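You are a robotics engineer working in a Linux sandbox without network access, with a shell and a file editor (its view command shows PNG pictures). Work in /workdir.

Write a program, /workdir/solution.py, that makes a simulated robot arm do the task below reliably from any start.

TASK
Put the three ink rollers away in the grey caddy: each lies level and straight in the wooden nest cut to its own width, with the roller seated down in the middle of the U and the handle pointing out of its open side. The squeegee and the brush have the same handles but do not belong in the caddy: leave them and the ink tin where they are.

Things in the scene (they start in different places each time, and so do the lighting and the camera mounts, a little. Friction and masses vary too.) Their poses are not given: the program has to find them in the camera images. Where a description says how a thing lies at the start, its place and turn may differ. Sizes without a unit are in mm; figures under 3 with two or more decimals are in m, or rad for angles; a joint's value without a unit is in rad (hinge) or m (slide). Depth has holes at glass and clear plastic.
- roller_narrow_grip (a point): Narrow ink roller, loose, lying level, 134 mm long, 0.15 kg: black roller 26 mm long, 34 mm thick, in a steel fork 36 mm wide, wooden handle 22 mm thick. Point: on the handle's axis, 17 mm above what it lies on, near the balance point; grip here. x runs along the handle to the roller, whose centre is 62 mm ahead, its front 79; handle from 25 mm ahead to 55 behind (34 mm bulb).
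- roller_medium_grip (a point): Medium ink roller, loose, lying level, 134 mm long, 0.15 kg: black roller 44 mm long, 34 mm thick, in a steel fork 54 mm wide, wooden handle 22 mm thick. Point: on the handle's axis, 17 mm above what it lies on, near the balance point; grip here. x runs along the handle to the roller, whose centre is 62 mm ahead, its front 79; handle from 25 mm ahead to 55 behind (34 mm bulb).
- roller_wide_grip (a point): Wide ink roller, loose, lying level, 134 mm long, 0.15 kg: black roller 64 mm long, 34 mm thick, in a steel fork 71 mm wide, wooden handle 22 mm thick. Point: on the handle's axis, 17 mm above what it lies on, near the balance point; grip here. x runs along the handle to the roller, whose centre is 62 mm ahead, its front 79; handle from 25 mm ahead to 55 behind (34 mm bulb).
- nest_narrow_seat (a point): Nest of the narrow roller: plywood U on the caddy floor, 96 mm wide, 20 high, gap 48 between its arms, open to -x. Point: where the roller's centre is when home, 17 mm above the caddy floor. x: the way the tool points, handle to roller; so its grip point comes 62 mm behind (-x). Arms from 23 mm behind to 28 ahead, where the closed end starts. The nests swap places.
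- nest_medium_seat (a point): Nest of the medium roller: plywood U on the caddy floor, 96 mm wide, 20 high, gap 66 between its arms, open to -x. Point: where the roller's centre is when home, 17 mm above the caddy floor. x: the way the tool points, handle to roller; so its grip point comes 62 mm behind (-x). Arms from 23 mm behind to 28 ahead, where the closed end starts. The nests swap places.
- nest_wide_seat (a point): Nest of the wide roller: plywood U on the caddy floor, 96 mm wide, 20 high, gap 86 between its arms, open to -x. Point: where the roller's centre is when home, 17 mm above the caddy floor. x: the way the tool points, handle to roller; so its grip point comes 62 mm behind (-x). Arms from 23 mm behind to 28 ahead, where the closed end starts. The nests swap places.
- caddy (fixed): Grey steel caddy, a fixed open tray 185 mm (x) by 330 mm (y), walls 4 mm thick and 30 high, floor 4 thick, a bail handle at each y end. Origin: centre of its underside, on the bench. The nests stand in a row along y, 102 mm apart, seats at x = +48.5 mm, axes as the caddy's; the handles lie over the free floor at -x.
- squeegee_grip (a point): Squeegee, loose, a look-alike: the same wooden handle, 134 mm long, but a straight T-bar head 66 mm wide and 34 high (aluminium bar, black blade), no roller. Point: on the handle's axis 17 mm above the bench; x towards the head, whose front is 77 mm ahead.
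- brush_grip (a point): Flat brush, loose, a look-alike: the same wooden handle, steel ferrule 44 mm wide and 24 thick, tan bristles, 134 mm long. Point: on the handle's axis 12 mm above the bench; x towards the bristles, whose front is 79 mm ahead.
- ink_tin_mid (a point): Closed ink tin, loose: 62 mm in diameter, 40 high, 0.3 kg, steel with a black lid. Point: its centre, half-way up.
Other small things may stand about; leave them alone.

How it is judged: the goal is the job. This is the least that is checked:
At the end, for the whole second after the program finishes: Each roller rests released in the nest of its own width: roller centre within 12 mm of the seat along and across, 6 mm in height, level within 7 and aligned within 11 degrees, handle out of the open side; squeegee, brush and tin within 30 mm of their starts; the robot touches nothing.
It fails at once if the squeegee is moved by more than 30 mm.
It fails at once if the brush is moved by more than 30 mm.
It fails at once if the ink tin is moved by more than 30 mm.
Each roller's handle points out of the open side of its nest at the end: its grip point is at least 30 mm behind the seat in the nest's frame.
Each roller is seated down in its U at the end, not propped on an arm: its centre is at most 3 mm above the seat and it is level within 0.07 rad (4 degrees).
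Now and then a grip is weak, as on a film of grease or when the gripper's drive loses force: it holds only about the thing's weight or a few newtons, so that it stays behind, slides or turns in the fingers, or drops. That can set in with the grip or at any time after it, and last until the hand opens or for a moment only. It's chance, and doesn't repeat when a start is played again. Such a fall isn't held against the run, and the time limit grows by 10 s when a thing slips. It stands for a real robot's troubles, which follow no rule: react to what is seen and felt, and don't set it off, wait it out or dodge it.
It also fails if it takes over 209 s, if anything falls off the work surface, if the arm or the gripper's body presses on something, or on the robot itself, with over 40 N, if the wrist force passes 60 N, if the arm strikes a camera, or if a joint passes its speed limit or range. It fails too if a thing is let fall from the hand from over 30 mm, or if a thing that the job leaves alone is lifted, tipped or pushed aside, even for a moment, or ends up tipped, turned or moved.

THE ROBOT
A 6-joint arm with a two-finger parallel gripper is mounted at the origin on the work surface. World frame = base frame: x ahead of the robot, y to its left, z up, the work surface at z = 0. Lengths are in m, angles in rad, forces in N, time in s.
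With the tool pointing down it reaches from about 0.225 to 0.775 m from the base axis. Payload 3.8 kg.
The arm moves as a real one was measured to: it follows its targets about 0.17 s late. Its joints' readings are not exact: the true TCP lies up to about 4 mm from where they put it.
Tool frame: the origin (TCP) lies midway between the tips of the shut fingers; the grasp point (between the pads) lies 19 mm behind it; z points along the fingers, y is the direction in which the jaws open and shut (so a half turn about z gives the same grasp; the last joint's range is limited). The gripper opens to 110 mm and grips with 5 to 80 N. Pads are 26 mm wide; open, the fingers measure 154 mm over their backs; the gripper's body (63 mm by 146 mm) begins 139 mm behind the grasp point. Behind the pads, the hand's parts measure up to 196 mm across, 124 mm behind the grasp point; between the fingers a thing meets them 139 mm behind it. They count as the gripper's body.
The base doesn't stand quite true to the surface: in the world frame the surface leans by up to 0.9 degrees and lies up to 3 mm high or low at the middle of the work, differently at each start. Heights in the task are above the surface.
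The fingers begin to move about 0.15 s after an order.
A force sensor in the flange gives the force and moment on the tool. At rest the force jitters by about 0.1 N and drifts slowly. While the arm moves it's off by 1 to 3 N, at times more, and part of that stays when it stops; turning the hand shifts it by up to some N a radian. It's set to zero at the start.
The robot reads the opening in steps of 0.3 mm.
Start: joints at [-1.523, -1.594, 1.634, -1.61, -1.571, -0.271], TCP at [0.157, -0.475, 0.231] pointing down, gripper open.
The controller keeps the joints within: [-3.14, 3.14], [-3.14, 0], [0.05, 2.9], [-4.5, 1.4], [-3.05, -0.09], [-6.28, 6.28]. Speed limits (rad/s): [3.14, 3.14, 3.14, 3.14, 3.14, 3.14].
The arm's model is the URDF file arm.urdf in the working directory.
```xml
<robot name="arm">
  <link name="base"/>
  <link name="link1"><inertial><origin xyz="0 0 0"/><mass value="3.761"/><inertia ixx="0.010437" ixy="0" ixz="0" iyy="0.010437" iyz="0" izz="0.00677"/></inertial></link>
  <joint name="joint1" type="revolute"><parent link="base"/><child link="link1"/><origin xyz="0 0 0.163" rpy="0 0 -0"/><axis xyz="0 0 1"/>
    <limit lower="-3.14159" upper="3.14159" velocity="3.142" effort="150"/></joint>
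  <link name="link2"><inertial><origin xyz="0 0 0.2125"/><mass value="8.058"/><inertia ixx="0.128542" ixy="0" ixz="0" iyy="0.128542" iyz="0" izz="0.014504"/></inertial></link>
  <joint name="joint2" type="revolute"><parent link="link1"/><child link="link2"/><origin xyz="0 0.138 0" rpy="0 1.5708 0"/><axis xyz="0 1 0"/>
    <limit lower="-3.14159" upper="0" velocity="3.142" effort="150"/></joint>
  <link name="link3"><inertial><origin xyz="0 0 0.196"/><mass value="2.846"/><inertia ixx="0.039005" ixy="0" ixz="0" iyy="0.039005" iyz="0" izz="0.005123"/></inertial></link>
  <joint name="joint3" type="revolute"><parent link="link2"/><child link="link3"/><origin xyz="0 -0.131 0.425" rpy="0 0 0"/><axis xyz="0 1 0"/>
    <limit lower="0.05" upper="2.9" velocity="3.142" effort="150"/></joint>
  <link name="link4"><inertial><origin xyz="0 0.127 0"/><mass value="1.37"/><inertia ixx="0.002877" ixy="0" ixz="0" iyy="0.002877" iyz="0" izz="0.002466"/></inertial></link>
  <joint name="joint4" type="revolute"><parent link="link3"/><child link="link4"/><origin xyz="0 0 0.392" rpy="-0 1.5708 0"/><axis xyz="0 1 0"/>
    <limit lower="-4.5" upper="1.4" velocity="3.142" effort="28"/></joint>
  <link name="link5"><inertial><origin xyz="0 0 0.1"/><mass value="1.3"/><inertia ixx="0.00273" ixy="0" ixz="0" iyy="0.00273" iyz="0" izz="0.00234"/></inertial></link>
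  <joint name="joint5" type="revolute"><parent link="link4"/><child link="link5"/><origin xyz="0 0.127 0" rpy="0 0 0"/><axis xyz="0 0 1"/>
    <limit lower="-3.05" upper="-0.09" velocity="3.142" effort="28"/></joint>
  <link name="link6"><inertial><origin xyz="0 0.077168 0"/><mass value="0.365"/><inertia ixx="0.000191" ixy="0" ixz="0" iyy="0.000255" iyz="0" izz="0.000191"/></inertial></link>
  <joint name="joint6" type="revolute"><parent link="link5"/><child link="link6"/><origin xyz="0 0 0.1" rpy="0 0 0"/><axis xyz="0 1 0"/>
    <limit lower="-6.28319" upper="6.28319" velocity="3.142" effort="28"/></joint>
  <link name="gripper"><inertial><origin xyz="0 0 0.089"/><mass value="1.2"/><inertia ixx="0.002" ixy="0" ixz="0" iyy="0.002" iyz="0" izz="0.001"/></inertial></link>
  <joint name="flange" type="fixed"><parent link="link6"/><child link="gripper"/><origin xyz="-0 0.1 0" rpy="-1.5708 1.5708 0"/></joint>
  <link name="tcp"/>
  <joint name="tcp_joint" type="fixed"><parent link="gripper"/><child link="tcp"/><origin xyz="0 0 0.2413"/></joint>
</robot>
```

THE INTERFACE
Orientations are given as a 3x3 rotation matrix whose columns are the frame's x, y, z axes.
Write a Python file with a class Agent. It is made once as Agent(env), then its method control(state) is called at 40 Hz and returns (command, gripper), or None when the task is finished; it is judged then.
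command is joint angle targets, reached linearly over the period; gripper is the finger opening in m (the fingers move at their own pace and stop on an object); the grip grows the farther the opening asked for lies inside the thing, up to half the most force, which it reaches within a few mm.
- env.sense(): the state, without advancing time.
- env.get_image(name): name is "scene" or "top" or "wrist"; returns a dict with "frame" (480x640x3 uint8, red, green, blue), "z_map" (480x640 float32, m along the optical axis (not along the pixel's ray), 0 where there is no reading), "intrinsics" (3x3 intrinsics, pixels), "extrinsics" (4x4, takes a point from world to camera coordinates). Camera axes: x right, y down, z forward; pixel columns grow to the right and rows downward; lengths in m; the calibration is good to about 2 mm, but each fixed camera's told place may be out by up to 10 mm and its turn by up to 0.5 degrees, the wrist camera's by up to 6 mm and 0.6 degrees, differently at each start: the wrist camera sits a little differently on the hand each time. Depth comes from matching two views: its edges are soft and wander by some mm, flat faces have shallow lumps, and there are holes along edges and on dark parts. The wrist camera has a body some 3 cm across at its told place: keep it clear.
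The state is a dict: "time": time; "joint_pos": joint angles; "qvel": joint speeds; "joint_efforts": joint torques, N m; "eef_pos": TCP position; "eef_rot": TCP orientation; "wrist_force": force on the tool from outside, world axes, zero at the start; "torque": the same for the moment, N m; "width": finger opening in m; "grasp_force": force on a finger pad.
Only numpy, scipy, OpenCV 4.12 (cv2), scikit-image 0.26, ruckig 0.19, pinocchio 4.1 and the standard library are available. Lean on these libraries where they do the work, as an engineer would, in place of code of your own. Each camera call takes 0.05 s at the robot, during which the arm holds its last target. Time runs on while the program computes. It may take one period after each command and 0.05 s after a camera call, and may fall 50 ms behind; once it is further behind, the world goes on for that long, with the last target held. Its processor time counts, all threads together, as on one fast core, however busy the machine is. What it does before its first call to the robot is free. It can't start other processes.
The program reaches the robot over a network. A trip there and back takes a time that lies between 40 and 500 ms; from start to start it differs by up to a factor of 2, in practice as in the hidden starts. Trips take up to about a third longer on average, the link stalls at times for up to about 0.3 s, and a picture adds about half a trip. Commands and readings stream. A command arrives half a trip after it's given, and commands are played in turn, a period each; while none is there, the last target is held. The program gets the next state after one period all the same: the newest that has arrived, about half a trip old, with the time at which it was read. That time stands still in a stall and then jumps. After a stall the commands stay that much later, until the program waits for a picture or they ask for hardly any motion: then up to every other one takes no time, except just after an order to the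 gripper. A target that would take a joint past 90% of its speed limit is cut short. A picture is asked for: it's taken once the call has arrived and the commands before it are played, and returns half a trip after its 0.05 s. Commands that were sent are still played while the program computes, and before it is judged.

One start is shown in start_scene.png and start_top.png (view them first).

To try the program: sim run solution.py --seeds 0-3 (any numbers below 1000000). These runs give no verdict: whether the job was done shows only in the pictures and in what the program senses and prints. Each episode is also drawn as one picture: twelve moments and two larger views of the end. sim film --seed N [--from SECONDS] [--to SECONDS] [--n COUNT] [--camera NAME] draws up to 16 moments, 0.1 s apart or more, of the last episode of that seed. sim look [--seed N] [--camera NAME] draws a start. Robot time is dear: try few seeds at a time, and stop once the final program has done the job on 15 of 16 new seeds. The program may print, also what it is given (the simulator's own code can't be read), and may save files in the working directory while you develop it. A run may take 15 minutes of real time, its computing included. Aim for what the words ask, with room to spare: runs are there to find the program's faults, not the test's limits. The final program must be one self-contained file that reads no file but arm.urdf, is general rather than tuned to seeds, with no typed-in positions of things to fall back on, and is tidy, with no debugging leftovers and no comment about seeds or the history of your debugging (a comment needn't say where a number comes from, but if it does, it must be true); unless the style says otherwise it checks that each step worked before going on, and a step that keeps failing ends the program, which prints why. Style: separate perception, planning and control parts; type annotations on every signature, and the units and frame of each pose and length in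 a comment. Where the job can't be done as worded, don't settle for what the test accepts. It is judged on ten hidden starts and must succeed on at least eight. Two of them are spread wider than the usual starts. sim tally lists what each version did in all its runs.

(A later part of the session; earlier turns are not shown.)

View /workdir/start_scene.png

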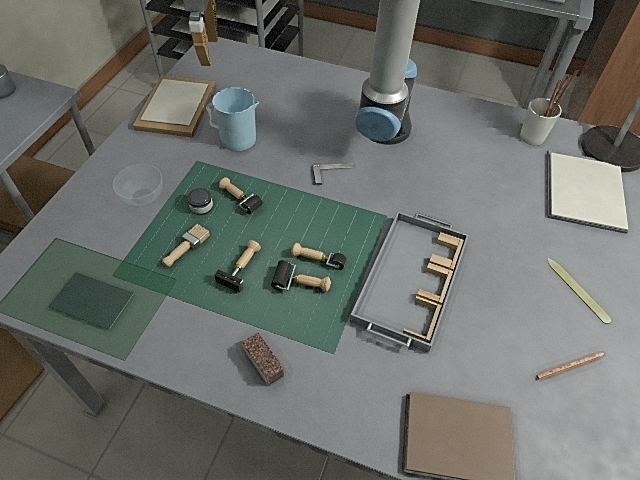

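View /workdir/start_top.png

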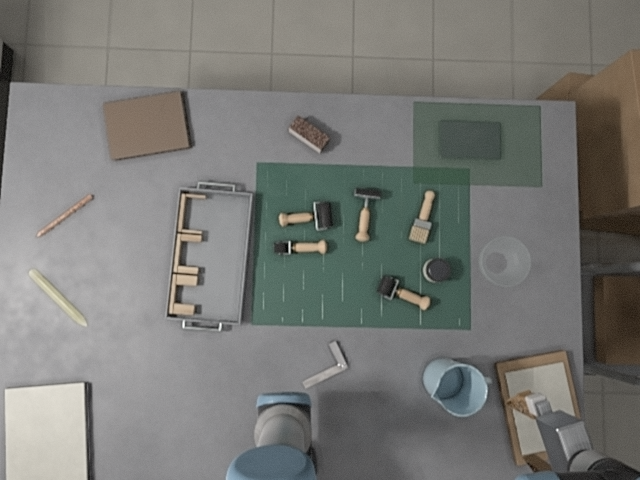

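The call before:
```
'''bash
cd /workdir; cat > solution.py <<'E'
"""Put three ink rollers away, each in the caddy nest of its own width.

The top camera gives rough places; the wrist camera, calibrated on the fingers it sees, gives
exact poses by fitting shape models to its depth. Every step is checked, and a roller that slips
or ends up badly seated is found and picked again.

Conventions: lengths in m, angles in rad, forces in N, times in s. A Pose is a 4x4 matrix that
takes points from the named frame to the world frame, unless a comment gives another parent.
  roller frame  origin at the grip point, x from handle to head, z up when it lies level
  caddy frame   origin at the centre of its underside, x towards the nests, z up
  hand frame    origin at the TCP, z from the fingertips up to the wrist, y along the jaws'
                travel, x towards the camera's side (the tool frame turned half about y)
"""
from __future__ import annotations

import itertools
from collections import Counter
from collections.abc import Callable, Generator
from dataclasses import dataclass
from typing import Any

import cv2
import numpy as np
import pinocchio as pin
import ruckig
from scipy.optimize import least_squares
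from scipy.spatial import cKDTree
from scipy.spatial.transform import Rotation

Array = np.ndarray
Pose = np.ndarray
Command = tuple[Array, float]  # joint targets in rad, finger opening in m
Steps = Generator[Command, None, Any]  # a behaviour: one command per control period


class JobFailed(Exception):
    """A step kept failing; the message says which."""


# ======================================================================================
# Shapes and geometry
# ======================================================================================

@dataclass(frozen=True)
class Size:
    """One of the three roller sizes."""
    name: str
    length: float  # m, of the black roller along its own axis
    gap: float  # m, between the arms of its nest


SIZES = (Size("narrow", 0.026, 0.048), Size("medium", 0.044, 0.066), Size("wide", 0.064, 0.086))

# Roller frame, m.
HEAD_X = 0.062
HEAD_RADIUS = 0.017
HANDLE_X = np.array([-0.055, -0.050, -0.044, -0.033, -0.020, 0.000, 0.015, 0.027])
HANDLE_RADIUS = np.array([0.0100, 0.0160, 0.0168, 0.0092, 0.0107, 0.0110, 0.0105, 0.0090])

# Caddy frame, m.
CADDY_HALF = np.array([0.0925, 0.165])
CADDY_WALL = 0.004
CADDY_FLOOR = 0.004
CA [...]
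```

```text
data/p_1799214747190.pkl
 cal [ 0.0042 -0.0037 -0.0006]
 caddy [490. 250.   0.  92.   0.   0.] 5.682761644000001 3.6996656659999996 18275
    [ 532. -161.    0.  -60.    0.    0.]
    [ 589. -365.    0.   66.    0.    0.]
    [ 505.   37.    0. -102.    0.    0.]
    [ 421. -323.    0.  -24.    0.    0.]
    [ 253. -602.    0.  120.    0.    0.]
    [ 244. -557.    0.  -96.    0.    0.]
 nests (array([492.4, 237.7,   0.5,  90.6,  -0.1,   0.9]), ['wide', 'medium', 'narrow']) 0.9911821379999992
      [ 539. -172.    0.  -60.    0.    0.] ('narrow', array([ 538.2, -172.7,   17.7,  -58.8,    0.8,   -2.2]), (1.0, 0.9935897435897436)) 0.07
      [ 425. -334.    0.  -24.    0.    0.] None 0.45
      [ 680. -163.    0. -180.    0.    0.] None 0.13
      [ 512.   23.    0. -114.    0.    0.] ('medium', array([ 509.4,   27.8,   18.2, -102.5,    0.2,   -1.3]), (1.0, 1.0)) 0.2
      [ 602. -373.    0.   90.    0.    0.] None 0.19
      [ 515. -100.    0.   96.    0.    0.] None 0.0
      [ 509.   28.    0. -102.    0.    0.] ('medium', array([ 508. ,   28.1,   17.4, -102.4,    0.2,   -0.6]), (1.0, 1.0)) 0.25
      [ 680. -164.    0. -180.    0.    0.] None 0.32
      [ 515. -101.    0.   96.    0.    0.] None 0.12
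      [ 476.   -2.    0. -144.    0.    0.] None 0.12
      [ 530. -164.    0.  -66.    0.    0.] None 0.12
      [ 509.   28.    0. -102.    0.    0.] ('medium', array([ 508. ,   27.6,   17.4, -101.2,    0.2,   -1. ]), (1.0, 1.0)) 0.21
      [ 533. -176.    0.  -60.    0.    0.] None 0.23
      [ 509. -101.    0.   96.    0.    0.] None 0.2
      [ 479.    1.    0. -144.    0.    0.] None 0.13
      [ 509.   28.    0. -108.    0.    0.] ('medium', array([ 509.8,   27.2,   17.7, -101.7,    0.5,   -1.1]), (1.0, 1.0)) 0.24
      [ 515. -101.    0.   96.    0.    0.] None 0.27
      [ 473.   -5.    0. -144.    0.    0.] None 0.01
      [ 674. -161.    0. -180.    0.    0.] None 0.22
data/p_1799214748042.pkl
 cal [0.0053 0.0017 0.    ]
 caddy [460. 277.   0.  96.   0.   0.] 5.071703929999998 3.2871818430000026 17412
    [ 667. -119.    0.  -18.    0.    0.]
    [ 373. -332.    0. -138.    0.    0.]
    [ 538. -203.    0. -156.    0.    0.]
    [ 610. -356.    0.  -18.    0.    0.]
    [ 262. -608.    0.  120.    0.    0.]
    [ 253. -572.    0.  -96.    0.    0.]
 nests (array([447.4, 277.4,   7. ,  96.4,  -0.7,   0.5]), ['medium', 'narrow', 'wide']) 0.892872545000003
      [ 533. -205.    0. -156.    0.    0.] ('narrow', array([ 531. , -203.8,   19.1, -155. ,    0.4,    0.6]), (1.0, 0.9807692307692307)) 0.06
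      [ 605. -358.    0.  -12.    0.    0.] None 0.48
      [ 371. -337.    0. -126.    0.    0.] ('narrow', array([ 366.9, -332.7,   18.2, -140.9,    0.6,   -2.4]), (1.0, 0.8547008547008548)) 0.34
      [ 509.  -31.    0. -180.    0.    0.] None 0.27
      [449. -64.   0. -54.   0.   0.] None 0.19
      [ 557. -169.    0.  132.    0.    0.] None 0.11
      [ 659. -113.    0.  -12.    0.    0.] ('medium', array([ 655.4, -113.6,   20.2,  -16.9,    0.2,    1.7]), (1.0, 1.0)) 0.14
      [ 530. -209.    0. -156.    0.    0.] ('narrow', array([ 529.5, -204.4,   19.7, -154.8,    0.6,   -0. ]), (1.0, 1.0)) 0.35
      [ 509.  -35.    0. -180.    0.    0.] None 0.27
      [449. -68.   0. -54.   0.   0.] None 0.2
      [ 578. -113.    0. -168.    0.    0.] None 0.14
      [ 629. -107.    0.  -18.    0.    0.] None 0.23
      [ 530. -209.    0. -162.    0.    0.] ('narrow', array([ 529.4, -204.4,   19.8, -155.3,    0.2,   -0.6]), (1.0, 1.0)) 0.19
      [ 509.  -35.    0. -180.    0.    0.] None 0.34
      [449. -65.   0. -54.   0.   0.] None 0.18
      [ 533. -179.    0.  120.    0.    0.] None 0.11
      [485. -59.   0. -78.   0.   0.] None 0.13
      [ 518.  -68.    0. -108.    0.    0.] None 0.01
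      [449. -68.   0. -54.   0.   0.] None 0.14
      [ 545. -179.    0.  150.    0.    0.] None 0.15
      [ 581. -113.    0. -168.    0.    0.] None 0.15
      [ 509.  -35.    0. -168.    0.    0.] None 0.12
      [ 527.  -65.    0. -108.    0.    0.] None 0.13
      [488. -65.   0. -72.   0.   0.] None 0.14
data/t_1799214996006.pkl
 cal [-0.003   0.0018  0.0027]
 caddy [580. 175.   0.  96.   0.   0.] 4.756201140999998 3.1828636879999976 17264
    [ 541. -212.    0.  150.    0.    0.]
    [661. -35.   0.  60.   0.   0.]
    [ 373. -266.    0.   54.    0.    0.]
    [ 652. -140.    0.   30.    0.    0.]
    [ 253. -608.    0.  120.    0.    0.]
    [ 244. -569.    0.  -96.    0.    0.]
 nests (array([576.2, 178.4,   2.6,  96.6,  -0.9,  -0.1]), ['wide', 'narrow', 'medium']) 0.7178745359999965
      [ 542. -209.    0.  150.    0.    0.] ('narrow', array([ 542.4, -208.3,   14.5,  151.8,    0. ,   -0.8]), (1.0, 0.9871794871794872)) 0.06
      [ 659. -137.    0.   24.    0.    0.] None 0.29
      [659. -80.   0. -24.   0.   0.] None 0.18
      [ 470.  -38.    0. -180.    0.    0.] None 0.1
      [ 494. -212.    0. -174.    0.    0.] None 0.01
      [665. -50.   0. -42.   0.   0.] None 0.11
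data/t_1799214997494.pkl
 cal [0.0059 0.0013 0.0015]
 caddy [565. 241.   0.  80.   0.   0.] 4.822252257999999 3.218043459999997 18969
    [ 550. -230.    0.  -48.    0.    0.]
    [469. -50.   0. -96.   0.   0.]
    [ 631. -101.    0. -138.    0.    0.]
    [349. -29.   0.  12.   0.   0.]
    [ 841.  457.    0. -150.    0.    0.]
    [ 259. -572.    0.  -96.    0.    0.]
 nests (array([551.6, 240. ,   4. ,  79.4,  -0.9,  -0.2]), ['medium', 'wide', 'narrow']) 1.052875358999998
      [ 623.  -98.    0. -144.    0.    0.] ('wide', array([ 622.2,  -98.2,   18.3, -142.1,    1.3,   -0.4]), (1.0, 1.0)) 0.12
      [ 539. -224.    0.  -54.    0.    0.] ('narrow', array([ 540. , -222.8,   15.9,  -48.5,    0.6,    1.9]), (1.0, 1.0)) 0.25
      [461. -50.   0. -90.   0.   0.] ('medium', array([462.3, -45.1,  18. , -97.4,   1.4,   0.5]), (1.0, 1.0)) 0.31
      [ 563. -329.    0.   78.    0.    0.] None 0.26
      [344. -32.   0.   0.   0.   0.] None 0.22
      [ 497. -164.    0.  120.    0.    0.] None 0.12
data/t_1799214999425.pkl
 cal [0.0001 0.0003 0.0041]
 caddy [589. 124.   0.  96.   0.   0.] 5.025236292000002 3.1955140219999976 16347
    [ 427. -164.    0.  -30.    0.    0.]
    [ 631. -221.    0.  -90.    0.    0.]
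    [ 430. -362.    0.  168.    0.    0.]
    [469. -62.   0.   6.   0.   0.]
    [ 247. -605.    0.  120.    0.    0.]
    [ 241. -572.    0.  -96.    0.    0.]
 nests (array([588.3, 127.1,   1.5,  94.9,   0. ,   0.7]), ['narrow', 'wide', 'medium']) 0.7910188059999967
      [ 428. -161.    0.  -30.    0.    0.] ('medium', array([ 428.5, -161.6,   21.2,  -30.4,    0.8,   -1.2]), (1.0, 1.0)) 0.12
      [ 440. -359.    0.  162.    0.    0.] ('wide', array([ 441.7, -356.3,   20.9,  164.6,   -0.4,    0.3]), (1.0, 0.9935897435897436)) 0.31
      [473. -59.   0.   0.   0.   0.] None 0.26
      [ 593.  -35.    0. -156.    0.    0.] None 0.18
data/t_1799215001581.pkl
 cal [ 0.0014  0.0004 -0.0023]
 caddy [571. 145.   0.  76.   0.   0.] 4.601168387000001 3.226003139999989 18623
    [ 508. -281.    0.   30.    0.    0.]
    [ 484. -104.    0. -120.    0.    0.]
    [610. -86.   0. -24.   0.   0.]
    [757. -32.   0.  18.   0.   0.]
    [ 259. -614.    0.  120.    0.    0.]
    [ 250. -572.    0.  -96.    0.    0.]
 nests (array([567.3, 152.2,  -0.3,  75.7,  -0.4,  -0.4]), ['wide', 'narrow', 'medium']) 0.8132319579999887
      [ 482.  -95.    0. -120.    0.    0.] ('narrow', array([ 482.3,  -94.1,   15.1, -119.6,    0.9,    0.8]), (1.0, 1.0)) 0.2
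      [ 506. -272.    0.   36.    0.    0.] ('wide', array([ 505.6, -269.2,   14.2,   33.7,   -0.4,    0.2]), (1.0, 1.0)) 0.36
      [611. -74.   0. -18.   0.   0.] ('medium', array([607.2, -74.3,  16.6, -20.6,  -0.3,   0.3]), (1.0, 0.9935897435897436)) 0.35
      [ 713.  -44.    0. -138.    0.    0.] None 0.29
      [ 359. -203.    0.  168.    0.    0.] None 0.21
      [ 401. -188.    0.   36.    0.    0.] None 0.15
```

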